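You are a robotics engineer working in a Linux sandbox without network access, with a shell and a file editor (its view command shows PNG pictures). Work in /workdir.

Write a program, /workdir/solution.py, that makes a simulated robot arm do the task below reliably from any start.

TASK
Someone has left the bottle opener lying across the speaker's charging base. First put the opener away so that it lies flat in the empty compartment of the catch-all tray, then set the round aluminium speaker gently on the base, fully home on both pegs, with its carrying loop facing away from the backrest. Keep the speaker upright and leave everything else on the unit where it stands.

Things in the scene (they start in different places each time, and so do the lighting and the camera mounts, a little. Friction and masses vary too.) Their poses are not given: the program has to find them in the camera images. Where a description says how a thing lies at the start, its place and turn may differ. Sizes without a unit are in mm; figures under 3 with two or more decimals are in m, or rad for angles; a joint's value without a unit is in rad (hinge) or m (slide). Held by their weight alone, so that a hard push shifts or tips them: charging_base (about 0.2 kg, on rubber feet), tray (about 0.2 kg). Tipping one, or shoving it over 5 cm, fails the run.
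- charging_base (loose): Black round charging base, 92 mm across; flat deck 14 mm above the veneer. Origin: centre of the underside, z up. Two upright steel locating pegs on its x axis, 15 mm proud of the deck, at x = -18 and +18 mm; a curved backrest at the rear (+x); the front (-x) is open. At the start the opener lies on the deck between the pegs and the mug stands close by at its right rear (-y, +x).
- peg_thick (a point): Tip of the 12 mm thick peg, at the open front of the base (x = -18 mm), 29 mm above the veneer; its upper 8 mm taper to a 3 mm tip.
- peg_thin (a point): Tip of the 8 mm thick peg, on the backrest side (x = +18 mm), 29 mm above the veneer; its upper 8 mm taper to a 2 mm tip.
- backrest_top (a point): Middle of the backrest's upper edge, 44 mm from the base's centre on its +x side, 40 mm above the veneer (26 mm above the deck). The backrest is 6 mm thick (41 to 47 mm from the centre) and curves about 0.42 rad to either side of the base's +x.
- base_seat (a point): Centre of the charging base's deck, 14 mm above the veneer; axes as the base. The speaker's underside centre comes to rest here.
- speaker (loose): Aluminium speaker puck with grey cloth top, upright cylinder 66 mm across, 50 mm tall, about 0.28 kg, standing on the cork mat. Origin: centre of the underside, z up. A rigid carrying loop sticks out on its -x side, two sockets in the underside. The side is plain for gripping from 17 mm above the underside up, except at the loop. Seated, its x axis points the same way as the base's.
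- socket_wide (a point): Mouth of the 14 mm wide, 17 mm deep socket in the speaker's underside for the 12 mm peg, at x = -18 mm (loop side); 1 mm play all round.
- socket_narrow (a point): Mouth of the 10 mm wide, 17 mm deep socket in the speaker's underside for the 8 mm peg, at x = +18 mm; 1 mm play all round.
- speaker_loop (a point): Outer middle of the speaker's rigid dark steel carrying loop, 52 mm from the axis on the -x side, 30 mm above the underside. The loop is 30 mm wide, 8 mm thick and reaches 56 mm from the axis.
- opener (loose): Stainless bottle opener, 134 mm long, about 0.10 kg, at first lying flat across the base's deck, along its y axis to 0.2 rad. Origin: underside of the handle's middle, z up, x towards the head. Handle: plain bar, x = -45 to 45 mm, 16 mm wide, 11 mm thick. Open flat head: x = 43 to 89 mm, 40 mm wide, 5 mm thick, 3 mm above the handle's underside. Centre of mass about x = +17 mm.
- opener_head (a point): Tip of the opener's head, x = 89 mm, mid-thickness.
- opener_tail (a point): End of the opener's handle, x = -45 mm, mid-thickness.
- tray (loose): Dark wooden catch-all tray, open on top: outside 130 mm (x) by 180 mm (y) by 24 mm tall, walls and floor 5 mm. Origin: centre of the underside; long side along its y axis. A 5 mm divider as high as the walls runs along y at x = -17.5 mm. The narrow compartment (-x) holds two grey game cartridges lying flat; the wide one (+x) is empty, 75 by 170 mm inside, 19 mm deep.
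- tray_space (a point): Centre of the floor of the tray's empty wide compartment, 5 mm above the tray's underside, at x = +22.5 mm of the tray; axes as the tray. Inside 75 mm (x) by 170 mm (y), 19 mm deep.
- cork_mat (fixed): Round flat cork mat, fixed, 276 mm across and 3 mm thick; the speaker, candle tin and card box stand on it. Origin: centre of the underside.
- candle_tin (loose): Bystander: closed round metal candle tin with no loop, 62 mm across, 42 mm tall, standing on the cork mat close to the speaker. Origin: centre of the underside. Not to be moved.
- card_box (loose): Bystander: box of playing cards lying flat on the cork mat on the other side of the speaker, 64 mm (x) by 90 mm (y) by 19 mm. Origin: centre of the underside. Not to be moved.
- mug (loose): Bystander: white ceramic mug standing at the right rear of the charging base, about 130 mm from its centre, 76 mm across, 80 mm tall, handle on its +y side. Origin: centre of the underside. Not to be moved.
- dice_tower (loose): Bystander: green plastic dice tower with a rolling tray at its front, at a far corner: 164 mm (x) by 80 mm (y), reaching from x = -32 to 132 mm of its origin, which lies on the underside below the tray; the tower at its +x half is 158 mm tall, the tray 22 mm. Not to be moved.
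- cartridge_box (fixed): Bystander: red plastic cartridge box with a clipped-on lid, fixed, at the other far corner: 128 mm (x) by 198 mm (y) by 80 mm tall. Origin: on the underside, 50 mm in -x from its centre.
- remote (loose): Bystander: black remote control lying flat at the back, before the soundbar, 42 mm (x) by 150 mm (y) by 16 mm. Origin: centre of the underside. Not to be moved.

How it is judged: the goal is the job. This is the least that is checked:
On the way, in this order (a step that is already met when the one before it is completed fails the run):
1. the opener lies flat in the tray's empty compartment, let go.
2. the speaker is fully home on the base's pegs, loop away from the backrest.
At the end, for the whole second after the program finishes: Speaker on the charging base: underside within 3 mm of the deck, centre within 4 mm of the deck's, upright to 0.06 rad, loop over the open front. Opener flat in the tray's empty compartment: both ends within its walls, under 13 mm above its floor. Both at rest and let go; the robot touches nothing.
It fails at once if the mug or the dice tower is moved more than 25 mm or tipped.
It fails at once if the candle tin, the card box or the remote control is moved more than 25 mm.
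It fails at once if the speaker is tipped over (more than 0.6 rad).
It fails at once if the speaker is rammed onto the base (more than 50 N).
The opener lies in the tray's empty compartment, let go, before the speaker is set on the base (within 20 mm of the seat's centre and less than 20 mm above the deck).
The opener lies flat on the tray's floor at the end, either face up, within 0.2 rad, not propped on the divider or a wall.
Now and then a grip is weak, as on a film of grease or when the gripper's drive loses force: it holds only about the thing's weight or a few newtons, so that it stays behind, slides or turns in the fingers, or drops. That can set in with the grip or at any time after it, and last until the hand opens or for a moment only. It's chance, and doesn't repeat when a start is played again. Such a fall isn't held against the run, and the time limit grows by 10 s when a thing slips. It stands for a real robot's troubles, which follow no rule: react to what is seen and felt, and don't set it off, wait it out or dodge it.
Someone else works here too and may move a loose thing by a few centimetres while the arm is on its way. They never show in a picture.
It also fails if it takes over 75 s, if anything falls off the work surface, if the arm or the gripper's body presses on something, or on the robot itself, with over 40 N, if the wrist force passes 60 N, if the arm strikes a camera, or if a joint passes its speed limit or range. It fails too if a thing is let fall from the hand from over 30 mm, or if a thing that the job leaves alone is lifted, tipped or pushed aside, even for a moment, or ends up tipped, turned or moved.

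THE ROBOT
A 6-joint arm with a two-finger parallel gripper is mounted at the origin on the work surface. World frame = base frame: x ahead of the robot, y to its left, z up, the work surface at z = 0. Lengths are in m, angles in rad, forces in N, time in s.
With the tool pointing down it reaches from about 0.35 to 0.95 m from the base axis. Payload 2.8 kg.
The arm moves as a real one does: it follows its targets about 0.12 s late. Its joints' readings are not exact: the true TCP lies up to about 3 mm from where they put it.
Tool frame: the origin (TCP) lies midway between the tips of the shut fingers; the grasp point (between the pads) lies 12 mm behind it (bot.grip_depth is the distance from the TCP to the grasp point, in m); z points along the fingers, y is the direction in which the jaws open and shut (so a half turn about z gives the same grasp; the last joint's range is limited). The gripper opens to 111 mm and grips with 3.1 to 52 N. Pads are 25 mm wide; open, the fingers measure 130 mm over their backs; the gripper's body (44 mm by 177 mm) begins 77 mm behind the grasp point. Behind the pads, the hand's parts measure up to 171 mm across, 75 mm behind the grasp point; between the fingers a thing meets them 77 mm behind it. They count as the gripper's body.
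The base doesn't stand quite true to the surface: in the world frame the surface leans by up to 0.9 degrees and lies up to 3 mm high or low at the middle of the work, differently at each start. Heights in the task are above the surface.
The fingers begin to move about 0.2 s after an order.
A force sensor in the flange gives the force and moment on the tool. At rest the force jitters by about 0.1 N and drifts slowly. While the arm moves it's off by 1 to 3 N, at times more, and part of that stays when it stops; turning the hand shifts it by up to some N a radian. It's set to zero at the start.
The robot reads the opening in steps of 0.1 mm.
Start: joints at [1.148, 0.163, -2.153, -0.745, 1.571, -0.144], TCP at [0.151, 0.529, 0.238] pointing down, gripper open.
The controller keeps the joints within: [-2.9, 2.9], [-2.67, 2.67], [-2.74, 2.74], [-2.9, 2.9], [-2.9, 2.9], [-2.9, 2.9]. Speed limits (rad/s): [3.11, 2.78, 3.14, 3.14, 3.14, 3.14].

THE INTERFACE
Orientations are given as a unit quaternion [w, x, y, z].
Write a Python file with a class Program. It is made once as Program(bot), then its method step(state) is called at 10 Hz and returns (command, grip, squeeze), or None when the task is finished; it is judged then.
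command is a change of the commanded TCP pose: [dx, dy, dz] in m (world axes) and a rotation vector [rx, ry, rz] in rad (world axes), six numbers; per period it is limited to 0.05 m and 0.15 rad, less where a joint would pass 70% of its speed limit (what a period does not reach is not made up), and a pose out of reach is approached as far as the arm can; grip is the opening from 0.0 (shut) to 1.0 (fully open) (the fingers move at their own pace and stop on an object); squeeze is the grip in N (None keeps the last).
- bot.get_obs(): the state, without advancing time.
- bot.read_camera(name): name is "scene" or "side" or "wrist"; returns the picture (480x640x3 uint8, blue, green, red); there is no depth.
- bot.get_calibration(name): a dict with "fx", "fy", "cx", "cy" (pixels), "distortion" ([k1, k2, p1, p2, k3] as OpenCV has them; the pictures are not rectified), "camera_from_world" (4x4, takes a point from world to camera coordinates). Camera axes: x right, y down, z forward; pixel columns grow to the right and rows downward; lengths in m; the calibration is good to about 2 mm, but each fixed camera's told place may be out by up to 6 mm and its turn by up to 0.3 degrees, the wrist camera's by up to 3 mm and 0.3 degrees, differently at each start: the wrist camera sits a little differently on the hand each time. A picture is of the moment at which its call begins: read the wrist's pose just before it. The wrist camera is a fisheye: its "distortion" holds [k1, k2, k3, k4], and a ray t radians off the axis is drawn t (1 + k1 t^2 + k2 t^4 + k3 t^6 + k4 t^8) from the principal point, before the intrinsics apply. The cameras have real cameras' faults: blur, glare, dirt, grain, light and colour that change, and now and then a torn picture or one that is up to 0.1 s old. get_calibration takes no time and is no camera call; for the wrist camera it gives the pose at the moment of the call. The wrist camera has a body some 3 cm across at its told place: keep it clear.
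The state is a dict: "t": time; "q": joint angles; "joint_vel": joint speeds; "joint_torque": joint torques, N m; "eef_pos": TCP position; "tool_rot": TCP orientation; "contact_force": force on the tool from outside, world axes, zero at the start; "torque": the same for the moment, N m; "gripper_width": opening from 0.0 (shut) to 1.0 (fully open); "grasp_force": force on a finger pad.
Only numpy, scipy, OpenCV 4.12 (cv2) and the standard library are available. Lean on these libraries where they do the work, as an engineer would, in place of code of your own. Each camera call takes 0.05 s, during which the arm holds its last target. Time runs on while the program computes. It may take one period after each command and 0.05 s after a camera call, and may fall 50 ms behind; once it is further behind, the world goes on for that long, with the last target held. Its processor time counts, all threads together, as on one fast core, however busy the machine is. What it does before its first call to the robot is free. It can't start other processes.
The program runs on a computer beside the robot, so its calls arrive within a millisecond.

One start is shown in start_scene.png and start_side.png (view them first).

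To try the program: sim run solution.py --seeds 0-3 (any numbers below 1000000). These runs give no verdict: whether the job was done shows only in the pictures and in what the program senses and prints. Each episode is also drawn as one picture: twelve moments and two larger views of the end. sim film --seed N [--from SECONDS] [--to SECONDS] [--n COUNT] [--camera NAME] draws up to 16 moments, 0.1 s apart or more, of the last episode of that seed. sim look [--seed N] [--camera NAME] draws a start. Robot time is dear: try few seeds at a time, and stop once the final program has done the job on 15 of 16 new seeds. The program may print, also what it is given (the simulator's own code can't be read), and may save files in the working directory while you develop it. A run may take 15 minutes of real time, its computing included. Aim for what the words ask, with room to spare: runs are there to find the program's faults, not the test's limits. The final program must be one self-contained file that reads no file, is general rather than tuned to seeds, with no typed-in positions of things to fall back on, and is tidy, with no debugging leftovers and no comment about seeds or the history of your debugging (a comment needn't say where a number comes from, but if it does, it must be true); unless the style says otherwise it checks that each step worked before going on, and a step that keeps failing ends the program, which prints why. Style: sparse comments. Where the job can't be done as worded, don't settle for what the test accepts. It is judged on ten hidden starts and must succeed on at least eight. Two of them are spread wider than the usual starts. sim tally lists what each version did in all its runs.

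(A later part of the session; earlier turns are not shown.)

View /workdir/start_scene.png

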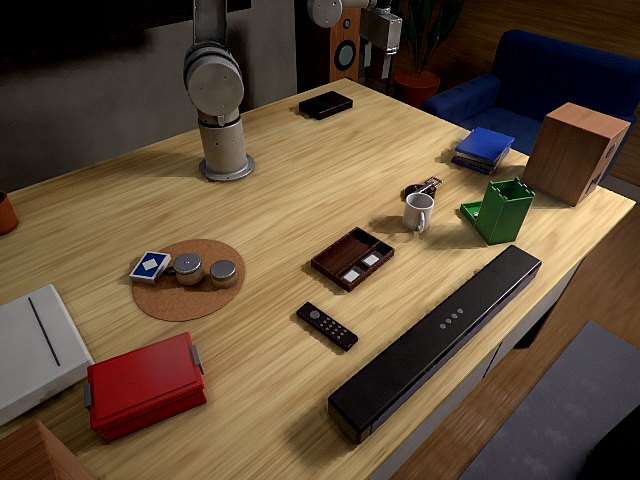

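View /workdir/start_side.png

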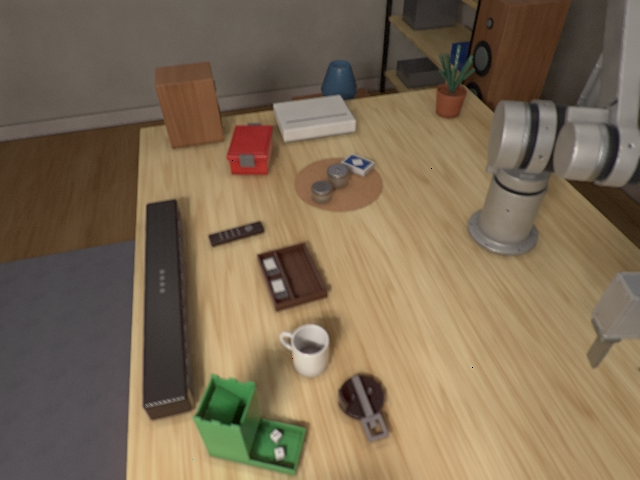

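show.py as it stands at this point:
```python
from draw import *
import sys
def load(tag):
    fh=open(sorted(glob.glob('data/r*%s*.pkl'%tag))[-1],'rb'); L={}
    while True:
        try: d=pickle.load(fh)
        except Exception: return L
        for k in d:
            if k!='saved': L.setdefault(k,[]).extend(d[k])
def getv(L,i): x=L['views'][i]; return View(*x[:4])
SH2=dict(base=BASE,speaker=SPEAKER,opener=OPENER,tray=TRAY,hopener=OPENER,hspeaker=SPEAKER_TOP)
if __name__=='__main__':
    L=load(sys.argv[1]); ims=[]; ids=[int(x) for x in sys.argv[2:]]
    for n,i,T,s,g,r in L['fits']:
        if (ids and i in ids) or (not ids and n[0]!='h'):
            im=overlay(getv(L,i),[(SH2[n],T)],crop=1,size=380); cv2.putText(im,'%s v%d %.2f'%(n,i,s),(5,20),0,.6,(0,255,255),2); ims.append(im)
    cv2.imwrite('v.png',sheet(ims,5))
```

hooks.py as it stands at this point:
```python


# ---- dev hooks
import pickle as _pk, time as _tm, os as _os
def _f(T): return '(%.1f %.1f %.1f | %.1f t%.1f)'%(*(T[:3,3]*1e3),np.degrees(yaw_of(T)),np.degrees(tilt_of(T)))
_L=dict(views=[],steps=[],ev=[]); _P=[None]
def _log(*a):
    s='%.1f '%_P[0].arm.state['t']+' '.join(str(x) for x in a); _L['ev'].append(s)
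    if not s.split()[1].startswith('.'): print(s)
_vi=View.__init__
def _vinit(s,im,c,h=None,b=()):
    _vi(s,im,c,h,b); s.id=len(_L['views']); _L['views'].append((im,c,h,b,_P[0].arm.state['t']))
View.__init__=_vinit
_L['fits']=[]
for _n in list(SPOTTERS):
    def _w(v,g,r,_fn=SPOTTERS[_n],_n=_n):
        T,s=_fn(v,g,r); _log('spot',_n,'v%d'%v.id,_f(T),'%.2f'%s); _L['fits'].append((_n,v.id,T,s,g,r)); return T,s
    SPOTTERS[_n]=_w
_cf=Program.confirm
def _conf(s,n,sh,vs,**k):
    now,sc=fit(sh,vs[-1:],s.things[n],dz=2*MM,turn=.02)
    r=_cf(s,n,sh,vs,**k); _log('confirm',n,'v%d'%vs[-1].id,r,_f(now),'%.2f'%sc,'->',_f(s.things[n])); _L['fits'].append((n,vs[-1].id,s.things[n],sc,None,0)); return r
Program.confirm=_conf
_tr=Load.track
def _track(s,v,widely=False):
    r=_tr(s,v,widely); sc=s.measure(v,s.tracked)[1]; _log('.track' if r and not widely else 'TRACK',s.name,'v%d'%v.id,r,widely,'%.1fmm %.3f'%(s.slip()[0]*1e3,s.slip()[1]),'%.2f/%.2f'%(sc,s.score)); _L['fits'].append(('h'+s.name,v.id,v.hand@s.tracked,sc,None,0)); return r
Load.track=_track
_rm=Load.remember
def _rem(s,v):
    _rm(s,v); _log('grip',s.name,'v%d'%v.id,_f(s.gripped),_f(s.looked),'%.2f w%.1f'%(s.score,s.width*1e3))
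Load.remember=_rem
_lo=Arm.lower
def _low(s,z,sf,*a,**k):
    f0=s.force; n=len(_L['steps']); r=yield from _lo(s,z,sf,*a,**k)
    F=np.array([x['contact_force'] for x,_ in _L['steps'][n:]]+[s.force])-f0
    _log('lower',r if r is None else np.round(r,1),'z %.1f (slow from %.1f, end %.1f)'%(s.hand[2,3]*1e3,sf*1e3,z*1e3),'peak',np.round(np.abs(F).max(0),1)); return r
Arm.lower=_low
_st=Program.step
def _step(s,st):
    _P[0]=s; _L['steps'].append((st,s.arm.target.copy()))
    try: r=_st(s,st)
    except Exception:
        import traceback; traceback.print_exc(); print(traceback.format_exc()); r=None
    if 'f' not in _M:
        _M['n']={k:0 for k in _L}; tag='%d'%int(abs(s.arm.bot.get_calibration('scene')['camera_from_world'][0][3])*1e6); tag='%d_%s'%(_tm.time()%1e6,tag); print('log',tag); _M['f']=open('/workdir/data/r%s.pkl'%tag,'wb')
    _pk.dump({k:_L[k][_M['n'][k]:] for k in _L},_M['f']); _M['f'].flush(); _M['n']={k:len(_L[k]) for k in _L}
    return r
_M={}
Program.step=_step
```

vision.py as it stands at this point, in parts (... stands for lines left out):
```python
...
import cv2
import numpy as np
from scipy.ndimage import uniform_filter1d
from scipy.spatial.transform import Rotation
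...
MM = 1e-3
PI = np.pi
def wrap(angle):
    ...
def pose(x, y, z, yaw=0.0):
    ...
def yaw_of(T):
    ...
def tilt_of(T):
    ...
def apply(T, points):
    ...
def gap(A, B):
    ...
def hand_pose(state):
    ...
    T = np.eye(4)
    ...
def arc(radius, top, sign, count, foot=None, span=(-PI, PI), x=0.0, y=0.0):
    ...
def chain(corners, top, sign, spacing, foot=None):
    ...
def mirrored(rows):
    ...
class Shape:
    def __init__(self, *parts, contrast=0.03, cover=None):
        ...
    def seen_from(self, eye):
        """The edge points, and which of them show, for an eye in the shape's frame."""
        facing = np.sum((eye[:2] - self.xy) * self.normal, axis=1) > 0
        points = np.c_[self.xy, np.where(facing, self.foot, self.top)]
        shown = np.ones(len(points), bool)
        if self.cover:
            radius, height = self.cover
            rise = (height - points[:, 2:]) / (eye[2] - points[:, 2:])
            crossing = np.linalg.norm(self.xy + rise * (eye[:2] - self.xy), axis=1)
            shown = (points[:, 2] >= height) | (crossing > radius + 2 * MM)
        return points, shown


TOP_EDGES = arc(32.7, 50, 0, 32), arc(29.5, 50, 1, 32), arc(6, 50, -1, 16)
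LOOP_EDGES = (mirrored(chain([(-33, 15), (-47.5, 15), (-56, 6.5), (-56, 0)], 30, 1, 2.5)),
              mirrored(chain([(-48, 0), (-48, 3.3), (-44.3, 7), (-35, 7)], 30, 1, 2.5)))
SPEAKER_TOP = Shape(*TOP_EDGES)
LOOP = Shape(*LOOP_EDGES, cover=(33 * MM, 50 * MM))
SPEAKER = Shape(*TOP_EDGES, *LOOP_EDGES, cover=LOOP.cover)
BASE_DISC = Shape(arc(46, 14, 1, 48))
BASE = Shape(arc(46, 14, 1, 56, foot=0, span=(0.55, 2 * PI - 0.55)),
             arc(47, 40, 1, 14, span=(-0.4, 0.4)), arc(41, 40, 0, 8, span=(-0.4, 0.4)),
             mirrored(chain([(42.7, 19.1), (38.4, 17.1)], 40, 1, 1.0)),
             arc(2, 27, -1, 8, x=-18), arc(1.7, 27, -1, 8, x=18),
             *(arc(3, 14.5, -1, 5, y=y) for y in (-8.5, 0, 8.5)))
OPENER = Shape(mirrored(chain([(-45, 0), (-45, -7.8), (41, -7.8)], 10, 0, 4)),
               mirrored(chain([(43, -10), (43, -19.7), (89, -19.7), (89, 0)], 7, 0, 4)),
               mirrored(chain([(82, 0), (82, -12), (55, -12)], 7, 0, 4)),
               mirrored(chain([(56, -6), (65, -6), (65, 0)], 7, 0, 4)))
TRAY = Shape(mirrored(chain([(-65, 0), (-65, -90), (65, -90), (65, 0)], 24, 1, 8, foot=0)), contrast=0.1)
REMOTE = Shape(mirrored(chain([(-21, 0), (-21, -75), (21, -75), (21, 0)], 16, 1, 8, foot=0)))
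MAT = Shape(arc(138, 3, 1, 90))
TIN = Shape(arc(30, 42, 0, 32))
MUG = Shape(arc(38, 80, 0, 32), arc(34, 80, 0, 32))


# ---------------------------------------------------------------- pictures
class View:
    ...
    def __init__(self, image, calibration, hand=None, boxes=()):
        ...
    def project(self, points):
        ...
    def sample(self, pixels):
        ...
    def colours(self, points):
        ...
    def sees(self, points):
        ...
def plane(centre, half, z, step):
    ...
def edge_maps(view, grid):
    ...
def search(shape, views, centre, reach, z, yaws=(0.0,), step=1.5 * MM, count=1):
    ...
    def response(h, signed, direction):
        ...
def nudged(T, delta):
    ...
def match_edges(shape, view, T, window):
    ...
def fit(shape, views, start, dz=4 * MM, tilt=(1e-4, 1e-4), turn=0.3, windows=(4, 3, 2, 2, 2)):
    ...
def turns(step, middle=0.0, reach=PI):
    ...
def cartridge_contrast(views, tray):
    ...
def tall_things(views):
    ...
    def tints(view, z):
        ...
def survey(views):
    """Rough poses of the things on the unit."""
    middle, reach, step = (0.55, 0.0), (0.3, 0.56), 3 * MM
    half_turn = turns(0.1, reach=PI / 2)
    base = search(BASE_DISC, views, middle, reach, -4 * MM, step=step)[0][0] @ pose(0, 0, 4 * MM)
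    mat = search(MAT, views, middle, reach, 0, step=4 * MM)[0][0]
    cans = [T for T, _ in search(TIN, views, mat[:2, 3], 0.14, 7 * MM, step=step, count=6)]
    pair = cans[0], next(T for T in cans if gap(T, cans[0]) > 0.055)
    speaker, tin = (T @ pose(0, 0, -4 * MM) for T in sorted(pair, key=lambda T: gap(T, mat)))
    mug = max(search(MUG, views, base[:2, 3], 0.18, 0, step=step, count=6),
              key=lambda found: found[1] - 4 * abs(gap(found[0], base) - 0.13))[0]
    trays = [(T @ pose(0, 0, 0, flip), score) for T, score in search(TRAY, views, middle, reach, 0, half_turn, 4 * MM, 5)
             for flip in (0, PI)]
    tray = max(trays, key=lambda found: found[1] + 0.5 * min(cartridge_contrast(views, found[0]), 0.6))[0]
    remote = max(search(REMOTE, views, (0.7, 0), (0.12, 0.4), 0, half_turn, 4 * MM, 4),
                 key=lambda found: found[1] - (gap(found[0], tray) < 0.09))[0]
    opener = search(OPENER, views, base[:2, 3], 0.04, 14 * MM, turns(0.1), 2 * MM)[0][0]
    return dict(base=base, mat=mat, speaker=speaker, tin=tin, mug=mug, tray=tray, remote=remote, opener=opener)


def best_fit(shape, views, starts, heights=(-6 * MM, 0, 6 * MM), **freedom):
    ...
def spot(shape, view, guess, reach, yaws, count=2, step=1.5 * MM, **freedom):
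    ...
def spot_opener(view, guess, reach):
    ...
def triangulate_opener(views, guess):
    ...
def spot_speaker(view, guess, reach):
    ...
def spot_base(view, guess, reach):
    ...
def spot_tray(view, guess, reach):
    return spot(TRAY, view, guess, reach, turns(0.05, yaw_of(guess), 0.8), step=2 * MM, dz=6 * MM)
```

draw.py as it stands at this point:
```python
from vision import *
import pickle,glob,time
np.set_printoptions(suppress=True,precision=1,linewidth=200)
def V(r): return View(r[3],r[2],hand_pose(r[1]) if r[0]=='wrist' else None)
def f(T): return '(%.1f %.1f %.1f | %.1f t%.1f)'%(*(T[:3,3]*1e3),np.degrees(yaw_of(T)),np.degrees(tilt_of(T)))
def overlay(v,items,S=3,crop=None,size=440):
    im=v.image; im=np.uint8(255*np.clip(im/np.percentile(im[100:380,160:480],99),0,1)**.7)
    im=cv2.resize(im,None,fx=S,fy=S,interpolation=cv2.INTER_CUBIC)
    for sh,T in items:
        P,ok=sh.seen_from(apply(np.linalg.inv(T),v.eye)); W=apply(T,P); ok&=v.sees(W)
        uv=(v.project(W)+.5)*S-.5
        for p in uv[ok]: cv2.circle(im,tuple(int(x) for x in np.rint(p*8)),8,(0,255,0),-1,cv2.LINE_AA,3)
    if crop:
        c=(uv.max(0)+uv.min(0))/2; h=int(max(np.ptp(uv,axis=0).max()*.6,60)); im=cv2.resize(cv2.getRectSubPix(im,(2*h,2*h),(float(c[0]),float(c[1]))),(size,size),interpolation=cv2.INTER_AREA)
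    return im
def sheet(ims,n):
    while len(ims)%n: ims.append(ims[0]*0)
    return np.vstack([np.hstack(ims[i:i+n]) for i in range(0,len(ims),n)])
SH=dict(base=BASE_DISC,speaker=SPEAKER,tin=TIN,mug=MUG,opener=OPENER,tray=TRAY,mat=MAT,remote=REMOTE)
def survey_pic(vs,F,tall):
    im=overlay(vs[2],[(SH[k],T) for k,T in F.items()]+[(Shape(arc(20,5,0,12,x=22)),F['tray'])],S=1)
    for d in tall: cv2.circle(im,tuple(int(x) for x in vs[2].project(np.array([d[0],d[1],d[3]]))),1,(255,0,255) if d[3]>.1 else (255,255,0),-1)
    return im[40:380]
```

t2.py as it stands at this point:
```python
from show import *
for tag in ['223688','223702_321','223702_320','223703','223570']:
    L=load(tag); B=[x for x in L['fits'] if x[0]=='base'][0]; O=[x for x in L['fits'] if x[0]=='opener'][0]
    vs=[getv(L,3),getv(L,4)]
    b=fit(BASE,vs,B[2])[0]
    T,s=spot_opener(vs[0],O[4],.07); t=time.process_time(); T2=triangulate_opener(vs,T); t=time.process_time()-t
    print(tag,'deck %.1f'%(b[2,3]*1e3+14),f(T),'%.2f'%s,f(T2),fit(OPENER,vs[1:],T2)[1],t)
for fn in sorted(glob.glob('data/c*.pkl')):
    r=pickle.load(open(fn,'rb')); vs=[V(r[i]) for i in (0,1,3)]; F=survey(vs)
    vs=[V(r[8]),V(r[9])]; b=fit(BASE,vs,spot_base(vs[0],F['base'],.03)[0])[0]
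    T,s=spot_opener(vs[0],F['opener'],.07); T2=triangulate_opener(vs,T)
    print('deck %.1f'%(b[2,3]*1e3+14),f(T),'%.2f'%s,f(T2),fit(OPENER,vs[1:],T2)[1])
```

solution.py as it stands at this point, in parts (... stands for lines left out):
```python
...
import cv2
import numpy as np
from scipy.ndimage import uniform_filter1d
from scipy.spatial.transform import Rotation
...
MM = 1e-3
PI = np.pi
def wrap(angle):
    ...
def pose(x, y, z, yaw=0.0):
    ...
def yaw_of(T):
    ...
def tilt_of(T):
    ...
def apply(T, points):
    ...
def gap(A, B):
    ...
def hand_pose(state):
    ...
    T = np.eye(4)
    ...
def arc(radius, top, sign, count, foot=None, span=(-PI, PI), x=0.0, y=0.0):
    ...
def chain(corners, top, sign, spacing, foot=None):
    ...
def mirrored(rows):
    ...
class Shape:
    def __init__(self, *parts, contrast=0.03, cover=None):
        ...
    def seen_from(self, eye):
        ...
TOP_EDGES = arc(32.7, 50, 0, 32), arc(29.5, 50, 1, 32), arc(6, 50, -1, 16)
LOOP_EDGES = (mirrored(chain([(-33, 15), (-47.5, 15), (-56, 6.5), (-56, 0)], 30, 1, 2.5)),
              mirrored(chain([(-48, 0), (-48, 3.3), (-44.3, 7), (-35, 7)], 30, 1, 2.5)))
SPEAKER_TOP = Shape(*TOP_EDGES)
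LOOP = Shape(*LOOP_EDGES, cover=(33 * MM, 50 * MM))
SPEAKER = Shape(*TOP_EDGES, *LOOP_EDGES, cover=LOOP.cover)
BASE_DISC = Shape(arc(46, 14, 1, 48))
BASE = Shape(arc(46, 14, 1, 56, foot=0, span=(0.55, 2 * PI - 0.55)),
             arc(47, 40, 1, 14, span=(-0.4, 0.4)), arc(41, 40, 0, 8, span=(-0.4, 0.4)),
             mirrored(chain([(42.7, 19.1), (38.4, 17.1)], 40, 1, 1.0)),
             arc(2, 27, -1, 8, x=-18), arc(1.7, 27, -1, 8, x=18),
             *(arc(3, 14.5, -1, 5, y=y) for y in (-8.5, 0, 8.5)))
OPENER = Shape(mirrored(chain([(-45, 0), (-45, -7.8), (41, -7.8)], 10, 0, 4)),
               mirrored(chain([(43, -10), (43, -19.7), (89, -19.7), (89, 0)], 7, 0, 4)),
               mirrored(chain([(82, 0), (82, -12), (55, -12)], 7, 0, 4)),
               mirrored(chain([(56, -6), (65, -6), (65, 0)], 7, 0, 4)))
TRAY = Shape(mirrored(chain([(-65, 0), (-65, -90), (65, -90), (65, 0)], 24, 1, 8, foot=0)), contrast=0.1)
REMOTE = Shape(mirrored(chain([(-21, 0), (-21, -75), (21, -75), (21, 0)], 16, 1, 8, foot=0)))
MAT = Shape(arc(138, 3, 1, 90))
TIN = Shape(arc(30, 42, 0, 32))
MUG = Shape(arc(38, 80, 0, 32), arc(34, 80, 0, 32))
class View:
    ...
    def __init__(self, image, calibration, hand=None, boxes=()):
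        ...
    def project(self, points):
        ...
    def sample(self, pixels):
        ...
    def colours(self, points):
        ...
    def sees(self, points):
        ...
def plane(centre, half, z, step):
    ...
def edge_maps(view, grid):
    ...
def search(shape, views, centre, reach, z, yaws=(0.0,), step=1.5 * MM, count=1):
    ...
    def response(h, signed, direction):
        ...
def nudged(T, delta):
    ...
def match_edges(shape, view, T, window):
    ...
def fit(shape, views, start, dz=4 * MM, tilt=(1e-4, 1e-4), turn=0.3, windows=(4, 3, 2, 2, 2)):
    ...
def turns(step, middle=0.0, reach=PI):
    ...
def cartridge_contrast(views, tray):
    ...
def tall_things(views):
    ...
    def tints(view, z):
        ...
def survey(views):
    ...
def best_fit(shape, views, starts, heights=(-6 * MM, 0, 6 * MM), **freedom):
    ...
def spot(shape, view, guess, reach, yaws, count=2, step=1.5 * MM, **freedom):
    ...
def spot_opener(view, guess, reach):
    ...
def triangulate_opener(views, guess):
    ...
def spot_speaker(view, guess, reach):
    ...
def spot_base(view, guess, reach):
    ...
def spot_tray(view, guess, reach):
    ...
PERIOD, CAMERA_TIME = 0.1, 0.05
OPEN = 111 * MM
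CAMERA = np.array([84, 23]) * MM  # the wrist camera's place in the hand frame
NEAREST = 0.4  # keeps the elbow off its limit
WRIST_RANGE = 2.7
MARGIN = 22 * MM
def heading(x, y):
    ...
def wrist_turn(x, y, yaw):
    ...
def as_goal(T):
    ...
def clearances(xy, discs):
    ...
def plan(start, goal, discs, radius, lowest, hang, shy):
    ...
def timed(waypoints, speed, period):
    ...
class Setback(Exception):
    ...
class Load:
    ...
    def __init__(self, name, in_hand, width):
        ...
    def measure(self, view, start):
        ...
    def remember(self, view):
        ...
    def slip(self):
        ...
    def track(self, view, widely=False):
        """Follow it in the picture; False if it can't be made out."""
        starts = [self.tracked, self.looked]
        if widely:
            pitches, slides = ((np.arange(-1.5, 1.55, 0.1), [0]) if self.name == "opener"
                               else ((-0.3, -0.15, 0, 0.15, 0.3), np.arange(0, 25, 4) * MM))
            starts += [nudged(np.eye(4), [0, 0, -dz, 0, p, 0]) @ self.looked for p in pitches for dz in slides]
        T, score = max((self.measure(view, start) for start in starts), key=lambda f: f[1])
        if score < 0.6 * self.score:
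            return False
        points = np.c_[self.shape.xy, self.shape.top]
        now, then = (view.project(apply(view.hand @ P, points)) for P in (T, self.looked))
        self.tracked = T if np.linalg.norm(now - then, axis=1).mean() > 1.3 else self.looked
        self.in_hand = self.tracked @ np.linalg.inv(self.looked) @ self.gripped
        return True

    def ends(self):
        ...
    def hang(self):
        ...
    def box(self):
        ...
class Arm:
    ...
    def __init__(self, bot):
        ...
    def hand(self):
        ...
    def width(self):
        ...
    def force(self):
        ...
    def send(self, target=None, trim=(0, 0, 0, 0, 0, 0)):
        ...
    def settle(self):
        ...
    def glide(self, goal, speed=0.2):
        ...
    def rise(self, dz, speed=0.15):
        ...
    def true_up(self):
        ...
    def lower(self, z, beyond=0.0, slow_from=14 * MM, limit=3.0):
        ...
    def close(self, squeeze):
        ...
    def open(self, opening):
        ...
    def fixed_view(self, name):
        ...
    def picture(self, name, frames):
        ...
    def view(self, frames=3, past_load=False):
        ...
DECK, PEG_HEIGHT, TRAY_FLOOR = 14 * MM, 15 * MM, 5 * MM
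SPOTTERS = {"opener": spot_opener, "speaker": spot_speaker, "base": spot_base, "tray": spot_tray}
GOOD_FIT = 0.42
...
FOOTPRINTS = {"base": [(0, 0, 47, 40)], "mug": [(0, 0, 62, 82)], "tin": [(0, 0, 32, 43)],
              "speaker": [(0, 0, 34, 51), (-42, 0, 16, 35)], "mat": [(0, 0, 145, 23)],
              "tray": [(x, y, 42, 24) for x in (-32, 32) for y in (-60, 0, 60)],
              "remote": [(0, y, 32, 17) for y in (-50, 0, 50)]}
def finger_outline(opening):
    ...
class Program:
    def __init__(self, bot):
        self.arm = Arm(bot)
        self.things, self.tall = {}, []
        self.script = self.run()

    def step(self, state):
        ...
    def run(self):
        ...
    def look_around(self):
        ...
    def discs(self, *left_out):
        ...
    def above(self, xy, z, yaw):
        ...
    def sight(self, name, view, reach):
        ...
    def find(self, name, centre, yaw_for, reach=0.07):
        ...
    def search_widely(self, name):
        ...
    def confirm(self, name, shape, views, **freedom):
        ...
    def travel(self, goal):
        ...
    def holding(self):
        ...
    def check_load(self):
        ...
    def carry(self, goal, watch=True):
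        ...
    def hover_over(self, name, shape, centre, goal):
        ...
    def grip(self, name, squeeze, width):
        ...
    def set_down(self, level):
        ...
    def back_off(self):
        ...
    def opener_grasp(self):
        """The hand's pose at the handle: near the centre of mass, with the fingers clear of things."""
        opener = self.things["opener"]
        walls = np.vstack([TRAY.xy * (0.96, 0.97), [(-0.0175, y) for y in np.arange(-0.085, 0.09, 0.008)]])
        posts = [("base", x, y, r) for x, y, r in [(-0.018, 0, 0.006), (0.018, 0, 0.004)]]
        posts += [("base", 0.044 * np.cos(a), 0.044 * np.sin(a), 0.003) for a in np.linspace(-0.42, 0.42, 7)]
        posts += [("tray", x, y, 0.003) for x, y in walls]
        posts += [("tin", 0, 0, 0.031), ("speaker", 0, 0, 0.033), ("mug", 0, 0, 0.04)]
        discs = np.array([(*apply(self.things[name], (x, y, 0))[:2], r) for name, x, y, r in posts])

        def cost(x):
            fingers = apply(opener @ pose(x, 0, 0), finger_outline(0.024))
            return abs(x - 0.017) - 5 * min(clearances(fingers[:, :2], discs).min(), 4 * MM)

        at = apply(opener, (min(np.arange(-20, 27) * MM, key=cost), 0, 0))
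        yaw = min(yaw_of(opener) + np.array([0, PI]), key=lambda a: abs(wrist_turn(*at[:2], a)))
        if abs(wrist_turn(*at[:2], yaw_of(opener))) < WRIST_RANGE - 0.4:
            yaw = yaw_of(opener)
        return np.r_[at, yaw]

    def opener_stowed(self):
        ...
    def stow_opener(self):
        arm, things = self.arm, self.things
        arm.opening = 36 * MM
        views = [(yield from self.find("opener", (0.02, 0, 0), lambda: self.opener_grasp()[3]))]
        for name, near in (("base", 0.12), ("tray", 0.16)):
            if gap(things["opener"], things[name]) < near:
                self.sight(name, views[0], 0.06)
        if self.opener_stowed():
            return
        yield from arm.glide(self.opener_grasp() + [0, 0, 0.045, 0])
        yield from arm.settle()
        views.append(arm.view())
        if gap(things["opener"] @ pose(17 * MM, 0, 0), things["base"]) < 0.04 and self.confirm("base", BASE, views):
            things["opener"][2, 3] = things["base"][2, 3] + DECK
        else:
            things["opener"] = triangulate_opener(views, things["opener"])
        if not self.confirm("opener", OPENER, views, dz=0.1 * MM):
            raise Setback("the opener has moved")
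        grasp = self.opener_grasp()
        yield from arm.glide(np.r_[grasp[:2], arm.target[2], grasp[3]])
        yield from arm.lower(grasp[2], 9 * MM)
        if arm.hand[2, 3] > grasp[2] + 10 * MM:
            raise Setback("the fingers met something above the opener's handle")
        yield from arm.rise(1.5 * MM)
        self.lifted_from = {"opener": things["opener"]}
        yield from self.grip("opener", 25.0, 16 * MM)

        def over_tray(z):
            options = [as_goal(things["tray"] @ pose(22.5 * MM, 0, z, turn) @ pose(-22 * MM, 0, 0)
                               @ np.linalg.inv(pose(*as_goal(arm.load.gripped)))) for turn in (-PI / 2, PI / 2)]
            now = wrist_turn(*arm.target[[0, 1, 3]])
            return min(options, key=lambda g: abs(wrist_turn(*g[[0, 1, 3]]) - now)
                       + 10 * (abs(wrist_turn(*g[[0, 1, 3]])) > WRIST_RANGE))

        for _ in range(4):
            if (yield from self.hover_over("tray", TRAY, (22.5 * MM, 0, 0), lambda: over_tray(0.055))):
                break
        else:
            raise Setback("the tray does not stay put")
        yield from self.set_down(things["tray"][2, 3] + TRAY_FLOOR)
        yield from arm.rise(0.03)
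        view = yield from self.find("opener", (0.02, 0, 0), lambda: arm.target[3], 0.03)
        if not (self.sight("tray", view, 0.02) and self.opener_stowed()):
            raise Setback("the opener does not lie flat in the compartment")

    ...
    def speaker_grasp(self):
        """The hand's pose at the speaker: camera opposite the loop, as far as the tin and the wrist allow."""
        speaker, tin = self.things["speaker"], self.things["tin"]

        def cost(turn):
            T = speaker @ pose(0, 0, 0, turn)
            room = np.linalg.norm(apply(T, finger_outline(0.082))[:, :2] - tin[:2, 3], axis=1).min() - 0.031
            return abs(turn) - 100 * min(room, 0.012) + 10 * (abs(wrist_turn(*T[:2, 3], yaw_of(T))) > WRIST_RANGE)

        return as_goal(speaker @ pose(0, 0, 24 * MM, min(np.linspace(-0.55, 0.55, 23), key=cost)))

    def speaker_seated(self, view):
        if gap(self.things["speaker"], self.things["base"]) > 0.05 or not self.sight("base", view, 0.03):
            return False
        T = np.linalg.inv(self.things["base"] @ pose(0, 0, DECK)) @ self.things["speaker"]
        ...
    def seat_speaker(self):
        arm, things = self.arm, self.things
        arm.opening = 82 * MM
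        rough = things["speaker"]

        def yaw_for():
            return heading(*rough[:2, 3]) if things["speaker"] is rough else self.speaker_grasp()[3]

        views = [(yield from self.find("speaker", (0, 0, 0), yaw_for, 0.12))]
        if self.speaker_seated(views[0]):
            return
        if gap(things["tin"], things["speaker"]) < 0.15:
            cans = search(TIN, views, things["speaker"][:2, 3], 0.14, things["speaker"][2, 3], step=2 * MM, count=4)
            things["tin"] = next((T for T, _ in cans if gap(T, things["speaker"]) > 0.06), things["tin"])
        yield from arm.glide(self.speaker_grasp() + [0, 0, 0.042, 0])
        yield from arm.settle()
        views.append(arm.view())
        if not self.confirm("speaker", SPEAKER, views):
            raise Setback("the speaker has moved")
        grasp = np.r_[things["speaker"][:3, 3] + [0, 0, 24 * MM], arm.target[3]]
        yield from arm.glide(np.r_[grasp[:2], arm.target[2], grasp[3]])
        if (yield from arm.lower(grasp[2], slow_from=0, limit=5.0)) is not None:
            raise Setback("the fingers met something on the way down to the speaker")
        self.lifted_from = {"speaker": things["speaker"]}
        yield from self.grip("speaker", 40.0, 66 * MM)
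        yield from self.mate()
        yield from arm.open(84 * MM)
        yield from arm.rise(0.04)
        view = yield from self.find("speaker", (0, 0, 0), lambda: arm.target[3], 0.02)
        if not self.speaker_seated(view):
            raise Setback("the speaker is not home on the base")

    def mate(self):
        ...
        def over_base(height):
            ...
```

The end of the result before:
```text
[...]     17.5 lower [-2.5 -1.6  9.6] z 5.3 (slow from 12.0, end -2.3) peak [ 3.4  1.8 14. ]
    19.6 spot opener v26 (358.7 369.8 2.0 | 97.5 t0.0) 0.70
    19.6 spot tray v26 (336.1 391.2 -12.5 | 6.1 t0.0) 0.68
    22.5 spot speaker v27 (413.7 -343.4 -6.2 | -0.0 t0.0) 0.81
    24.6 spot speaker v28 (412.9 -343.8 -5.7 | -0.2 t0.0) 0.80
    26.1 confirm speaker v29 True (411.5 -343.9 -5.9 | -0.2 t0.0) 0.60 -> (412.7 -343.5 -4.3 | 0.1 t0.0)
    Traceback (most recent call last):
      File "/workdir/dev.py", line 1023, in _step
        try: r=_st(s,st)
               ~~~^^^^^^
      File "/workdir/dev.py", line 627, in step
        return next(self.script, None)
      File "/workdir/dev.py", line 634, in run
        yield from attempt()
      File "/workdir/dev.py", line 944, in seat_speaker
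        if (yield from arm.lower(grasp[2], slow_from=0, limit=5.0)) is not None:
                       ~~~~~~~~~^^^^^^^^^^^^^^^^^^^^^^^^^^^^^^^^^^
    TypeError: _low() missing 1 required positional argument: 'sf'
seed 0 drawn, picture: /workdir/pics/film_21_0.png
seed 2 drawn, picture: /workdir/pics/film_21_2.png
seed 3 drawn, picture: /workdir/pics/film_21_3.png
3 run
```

```bash
cd /workdir; wc -l vision.py control.py; sed -i "s/def _low(s,z,sf,\*a,\*\*k):/def _low(s,z,*a,**k):/; s/_lo(s,z,sf,/_lo(s,z,/; s/'z %.1f (slow from %.1f, end %.1f)'%(s.hand\[2,3\]\*1e3,sf\*1e3,z\*1e3)/'z %.1f (expected %.1f)'%(s.hand[2,3]*1e3,z*1e3)/" hooks.py
cat > t3.py <<'E'
from show import *
ims=[]
for tag,ids in [('223783_325',(24,25,27)),('223783_321',(27,28,30)),('223783_320',(23,24,26))]:
    L=load(tag)
    for n,i,T,s,g,r in L['fits']:
        if n=='tray' and i in ids: ims.append(overlay(getv(L,i),[(TRAY,T)],crop=1,size=600))
cv2.imwrite('v.png',sheet(ims,3))
E
python3 t3.py; cp v.png v2.png; python3 show.py 223783_325 4 6 8 10 14 18 19 20 23 26
```

View /workdir/v2.png

View /workdir/v.png

```text
  368 vision.py
  614 control.py
  982 total
```

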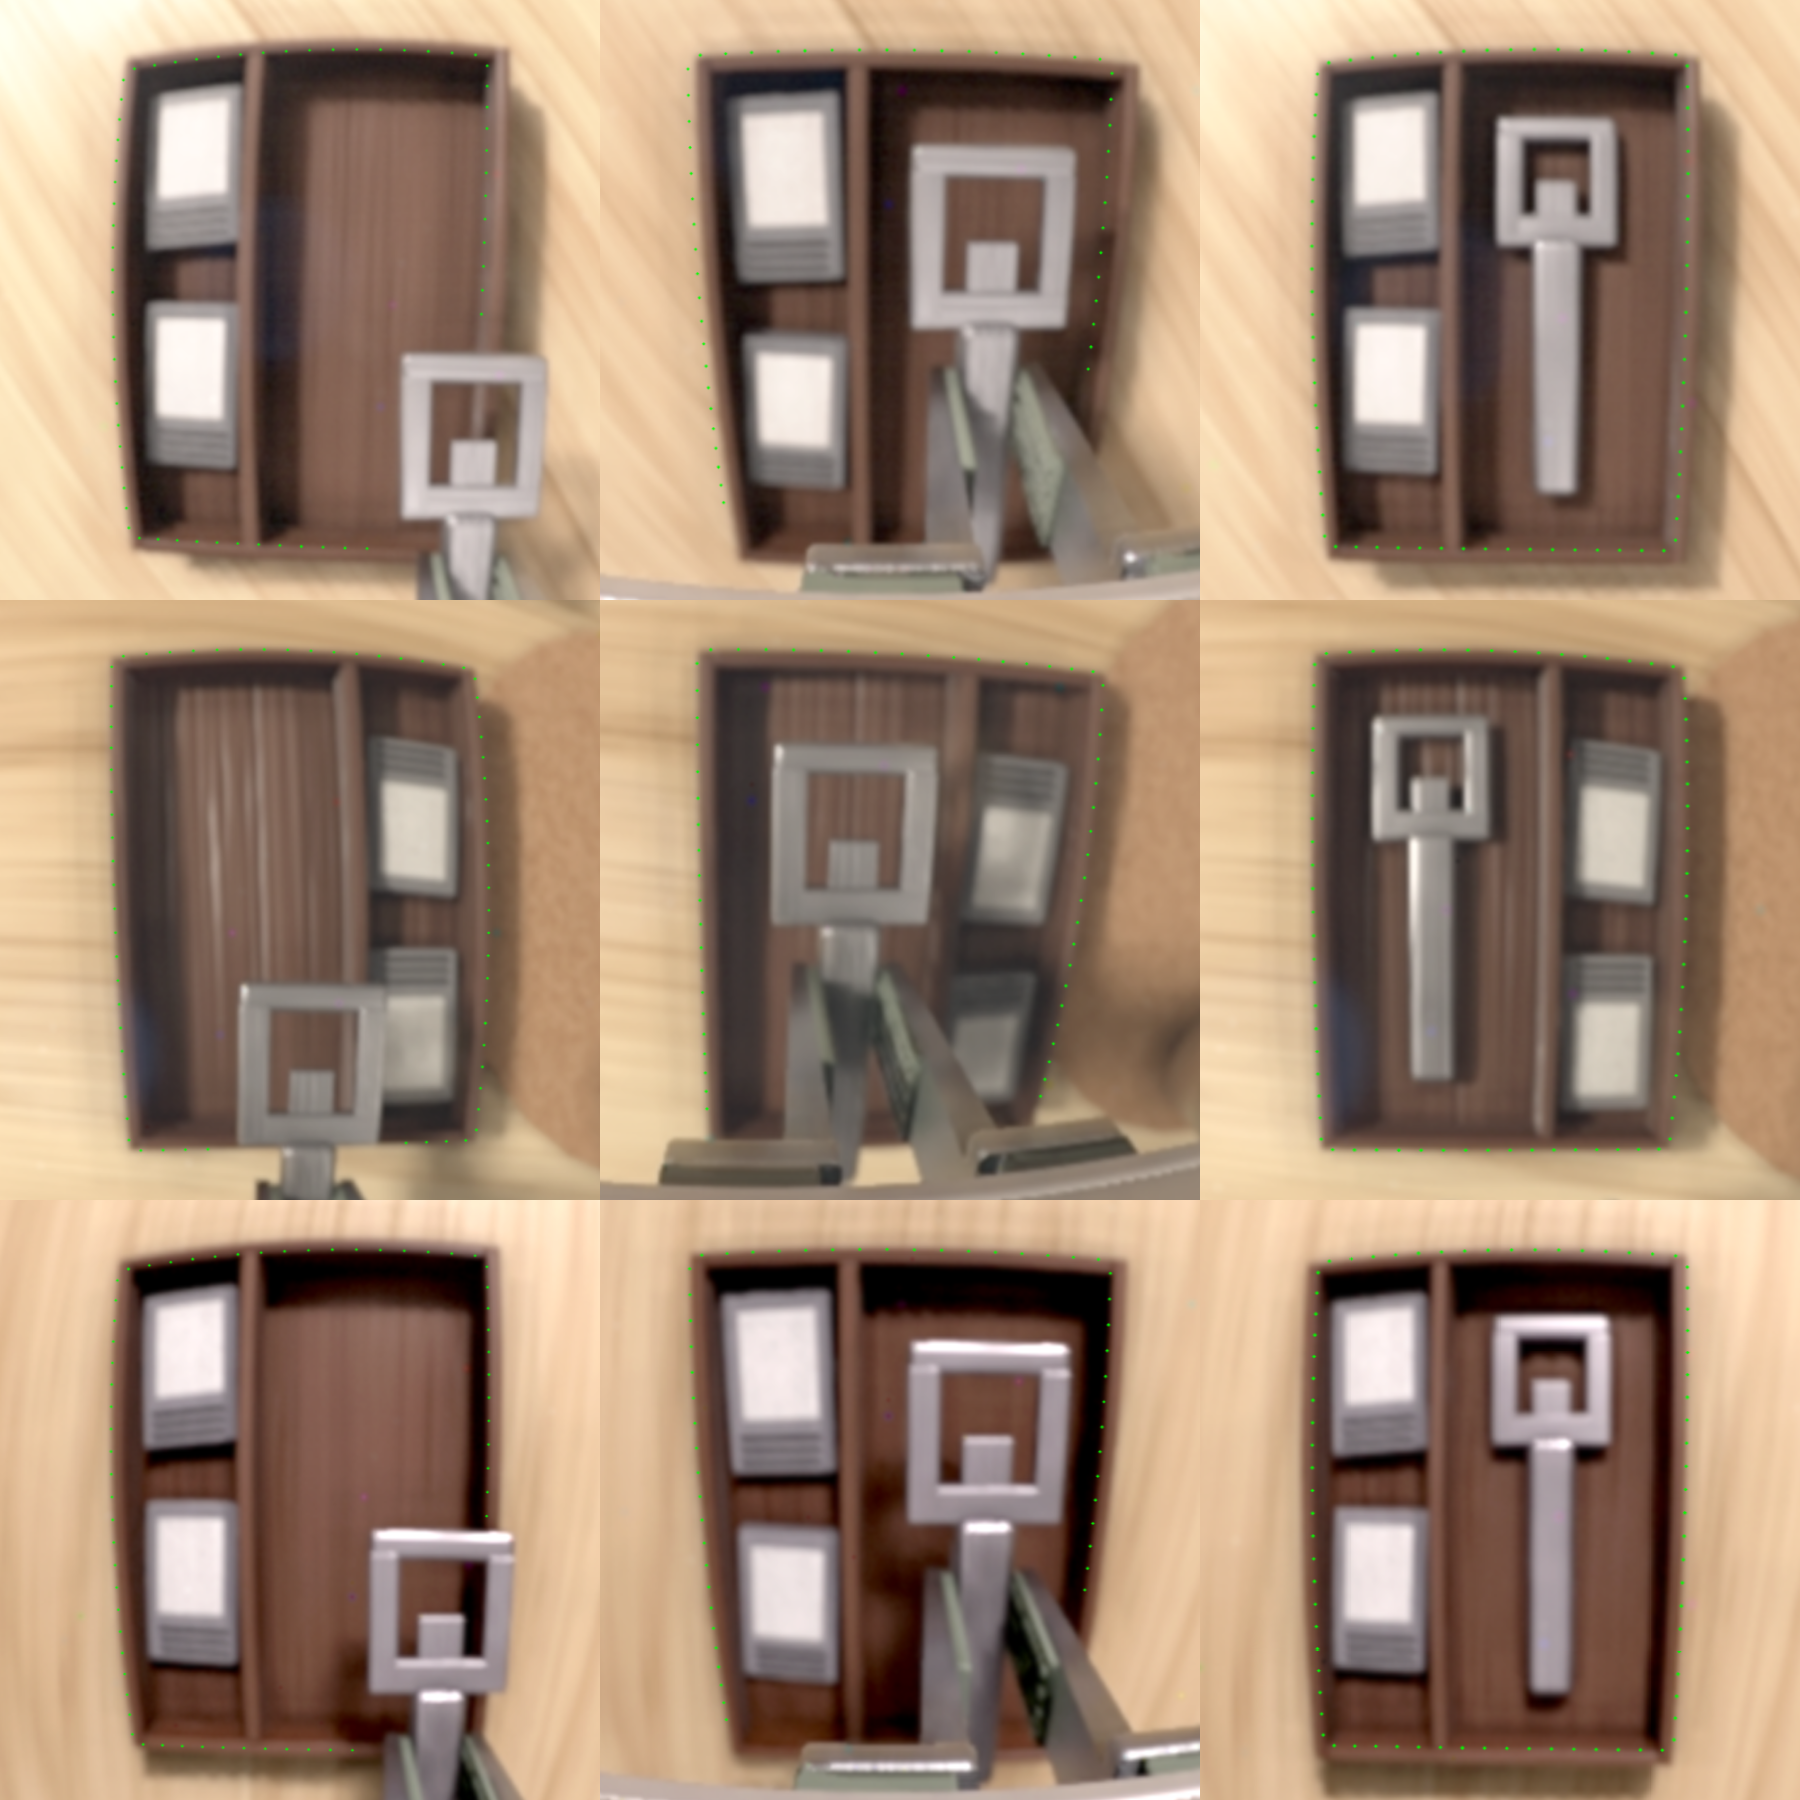

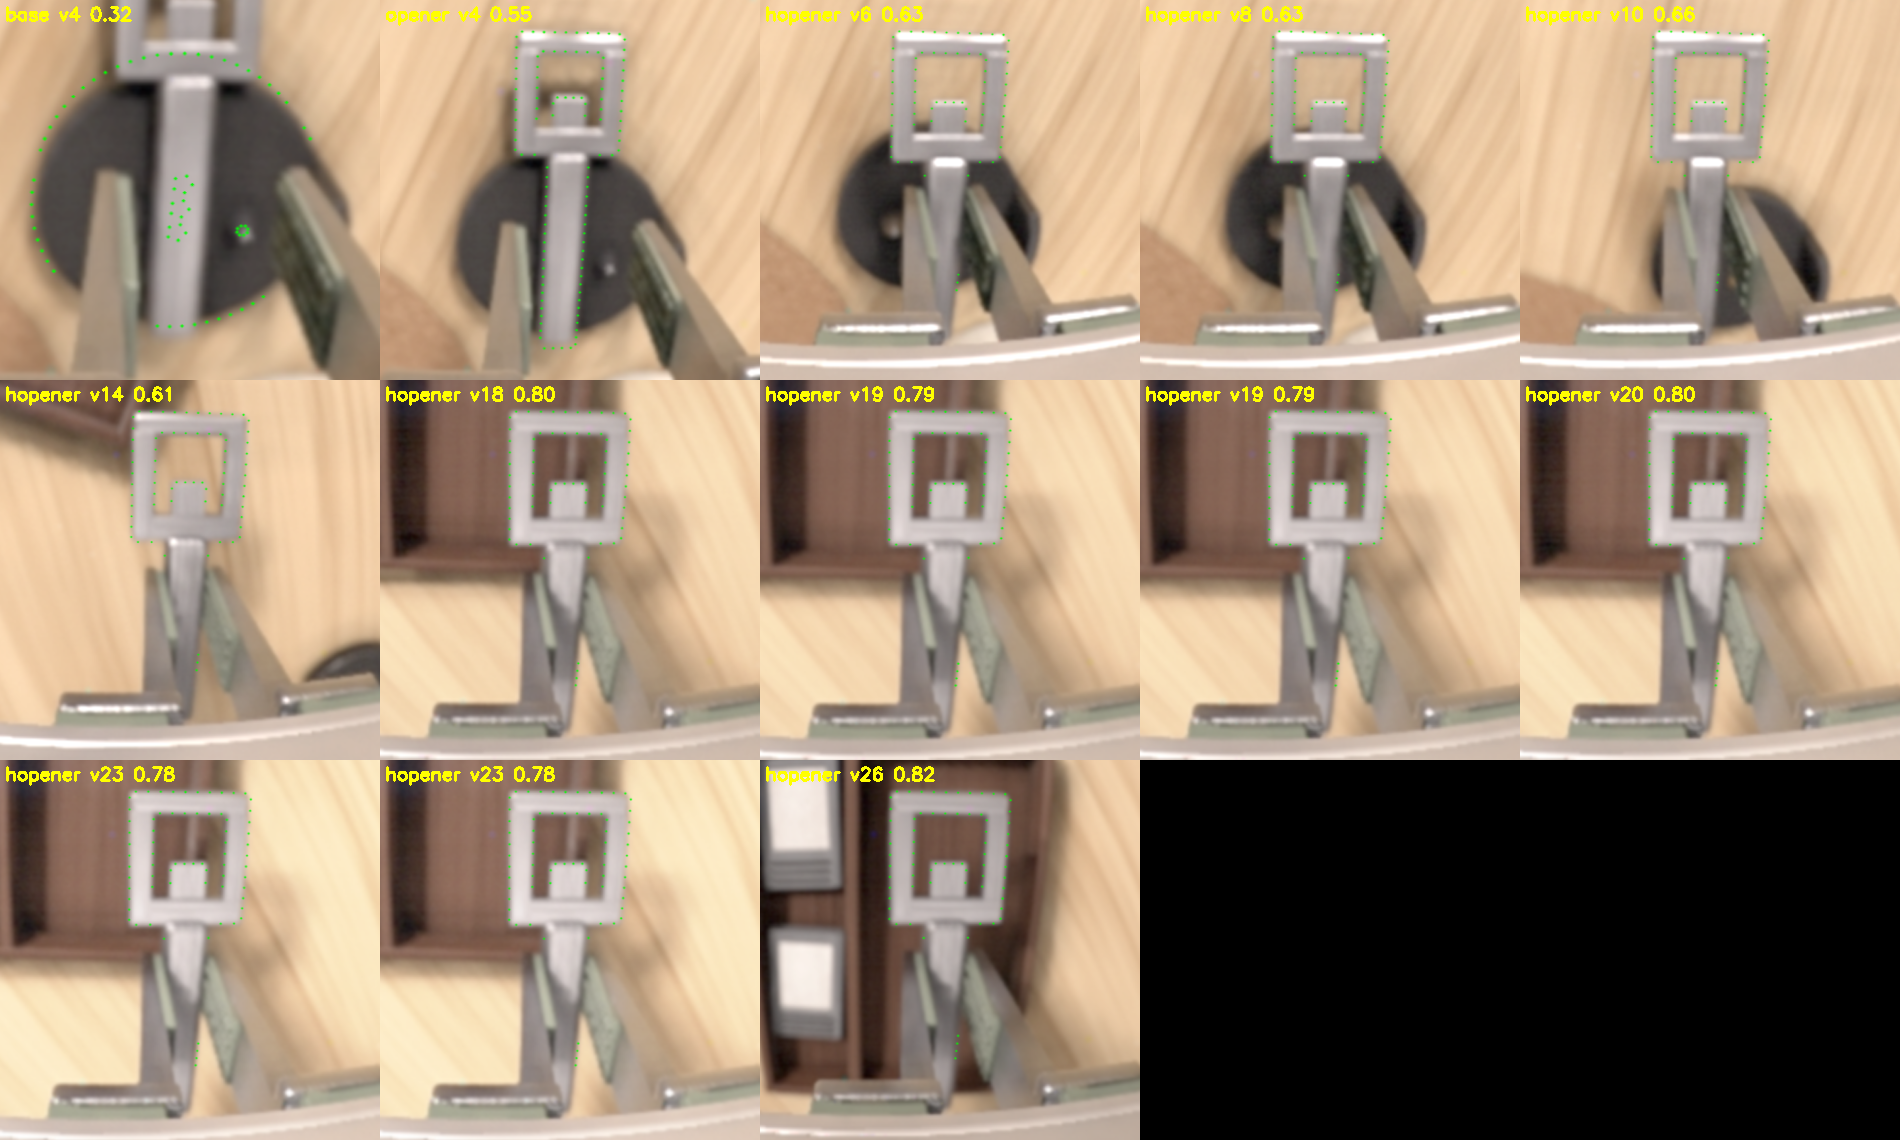

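```bash
cd /workdir; python3 - <<'E'
s=open('/workdir/vision.py').read()
a=s.index("TRAY = Shape"); b=s.index("REMOTE = Shape")
s=s[:a]+'''TRAY_OUTLINE = Shape(mirrored(chain([(-65, 0), (-65, -90), (65, -90), (65, 0)], 24, 1, 8, foot=0)))
TRAY = Shape(mirrored(chain([(-65, 0), (-65, -90), (65, -90), (65, 0)], 24, 0, 8, foot=0)),
             mirrored(chain([(-60, 0), (-60, -85), (60, -85), (60, 0)], 24, 1, 12)),
             chain([(-20, 82), (-20, -82)], 24, -1, 12), chain([(-15, -82), (-15, 82)], 24, -1, 12), contrast=0.04)
'''+s[b:]
s=s.replace("search(TRAY, views, middle","search(TRAY_OUTLINE, views, middle")
s=s.replace('''    return spot(TRAY, view, guess, reach, turns(0.05, yaw_of(guess), 0.8), step=2 * MM, dz=6 * MM)''','''    rough = search(TRAY_OUTLINE, [view], guess[:2, 3], reach, guess[2, 3], turns(0.04, yaw_of(guess), 0.8), 2 * MM)[0][0]
    starts = [rough @ pose(x * MM, y * MM, 0) for x, y in ((0, 0), (3, 3), (3, -3), (-3, 3), (-3, -3))]
    return best_fit(TRAY, [view], starts, dz=6 * MM)''')
open('/workdir/vision.py','w').write(s)
s=open('/workdir/control.py').read()
s=s.replace("TRAY.xy * (0.96","TRAY_OUTLINE.xy * (0.96")
s=s.replace('''        self.tracked = T if np.linalg.norm(now - then, axis=1).mean() > 1.3 else self.looked
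''','''        pixels, angle = {"opener": (4.0, 0.15), "speaker": (1.3, 0.1)}[self.name]
        shifted = np.linalg.norm(now - then, axis=1).mean() > pixels or tilt_of(T @ np.linalg.inv(self.looked)) > angle
        self.tracked = T if shifted else self.looked
''')
s=s.replace(''' < 0.04 and self.confirm("base", BASE, views):
''',''' < 0.04:
            things["base"] = fit(BASE, views, things["base"], turn=0.02)[0]
''')
s=s.replace('''        yield from arm.lower(grasp[2], 9 * MM)
''','''        touched = (yield from arm.lower(grasp[2], 9 * MM)) is not None
''').replace('''        yield from arm.rise(1.5 * MM)
''','''        if touched and self.height_error is None:
            self.height_error = np.clip(arm.touched_at - grasp[2], -4 * MM, 4 * MM)
        yield from arm.rise(1.5 * MM)
''').replace("        self.things, self.tall = {}, []\n","        self.things, self.tall = {}, []\n        self.lifted_from = {}\n        self.height_error = None  # felt less seen height, once the fingers have touched down\n")
s=s.replace("as_goal(speaker @ pose(0, 0, 24 * MM, min(","as_goal(speaker @ pose(0, 0, 24 * MM + (self.height_error or 0), min(")
s=s.replace('''np.r_[things["speaker"][:3, 3] + [0, 0, 24 * MM], arm.target[3]]''','''np.r_[self.speaker_grasp()[:3], arm.target[3]]''')
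open('/workdir/control.py','w').write(s)
s=open('/workdir/draw.py').read().replace("tray=TRAY,","tray=TRAY_OUTLINE,"); open('/workdir/draw.py','w').write(s)
E
cat > t3.py <<'E'
from show import *
for tag in ['223783_325','223783_321','223783_320','223570']:
    L=load(tag)
    for n,i,T,s,g,r in L['fits']:
        if n=='tray' and g is not None:
            t=time.process_time(); T2,s2=spot_tray(getv(L,i),g,r); print(tag,i,f(T),f(T2),'%.2f %.2f'%(s2,time.process_time()-t))
for fn in sorted(glob.glob('data/c*.pkl')):
    r=pickle.load(open(fn,'rb')); vs=[V(r[i]) for i in (0,1,3)]; F=survey(vs)
    for i in (4,5,6): T,s=spot_tray(V(r[i]),F['tray'],.07); print(f(T),s)
E
python3 t3.py
```

```text
223783_325 24 (432.6 236.4 -7.1 | -34.0 t0.0) (436.8 233.0 3.6 | -34.1 t0.0) 0.67 0.18
223783_325 27 (435.8 236.4 -4.6 | -34.1 t0.0) (436.6 232.7 2.6 | -34.2 t0.0) 0.67 0.17
223783_321 27 (447.0 267.7 1.1 | 97.5 t0.0) (447.0 267.9 0.7 | 97.5 t0.0) 0.67 0.18
223783_321 30 (446.2 267.8 0.1 | 97.5 t0.0) (446.2 268.1 0.2 | 97.6 t0.0) 0.70 0.17
223783_320 17 (331.3 392.2 -11.8 | 6.4 t0.0) (334.9 388.5 -4.9 | 6.2 t0.0) 0.74 0.18
223783_320 23 (332.3 387.2 -11.1 | 6.3 t0.0) (335.0 388.9 -4.4 | 6.2 t0.0) 0.78 0.16
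223783_320 26 (336.1 391.2 -12.5 | 6.1 t0.0) (334.8 388.5 -4.8 | 6.2 t0.0) 0.82 0.11
223570 20 (474.2 346.8 -2.0 | -81.1 t0.0) (478.4 347.3 -1.6 | -81.1 t0.0) 0.75 0.13
223570 21 (477.4 346.9 -3.2 | -81.1 t0.0) (483.3 347.7 -2.7 | -81.1 t0.0) 0.74 0.13
(479.3 347.5 -1.7 | -81.0 t0.0) 0.726756666632069
(479.2 347.3 -1.8 | -81.0 t0.0) 0.733174985200354
(479.2 347.2 -1.5 | -81.1 t0.0) 0.7155704277827626
(636.6 31.7 -3.1 | 126.3 t0.0) 0.6987479568319204
(636.5 31.0 -0.1 | 126.2 t0.0) 0.6036675006566959
(631.4 29.3 -4.4 | 126.1 t0.0) 0.5735232017242388
(530.0 100.4 -2.4 | -95.6 t0.0) 0.6329278269159154
(530.4 100.3 -2.7 | -95.5 t0.0) 0.6148324794294767
(530.4 100.0 -3.0 | -95.3 t0.0) 0.5757302086537336
```

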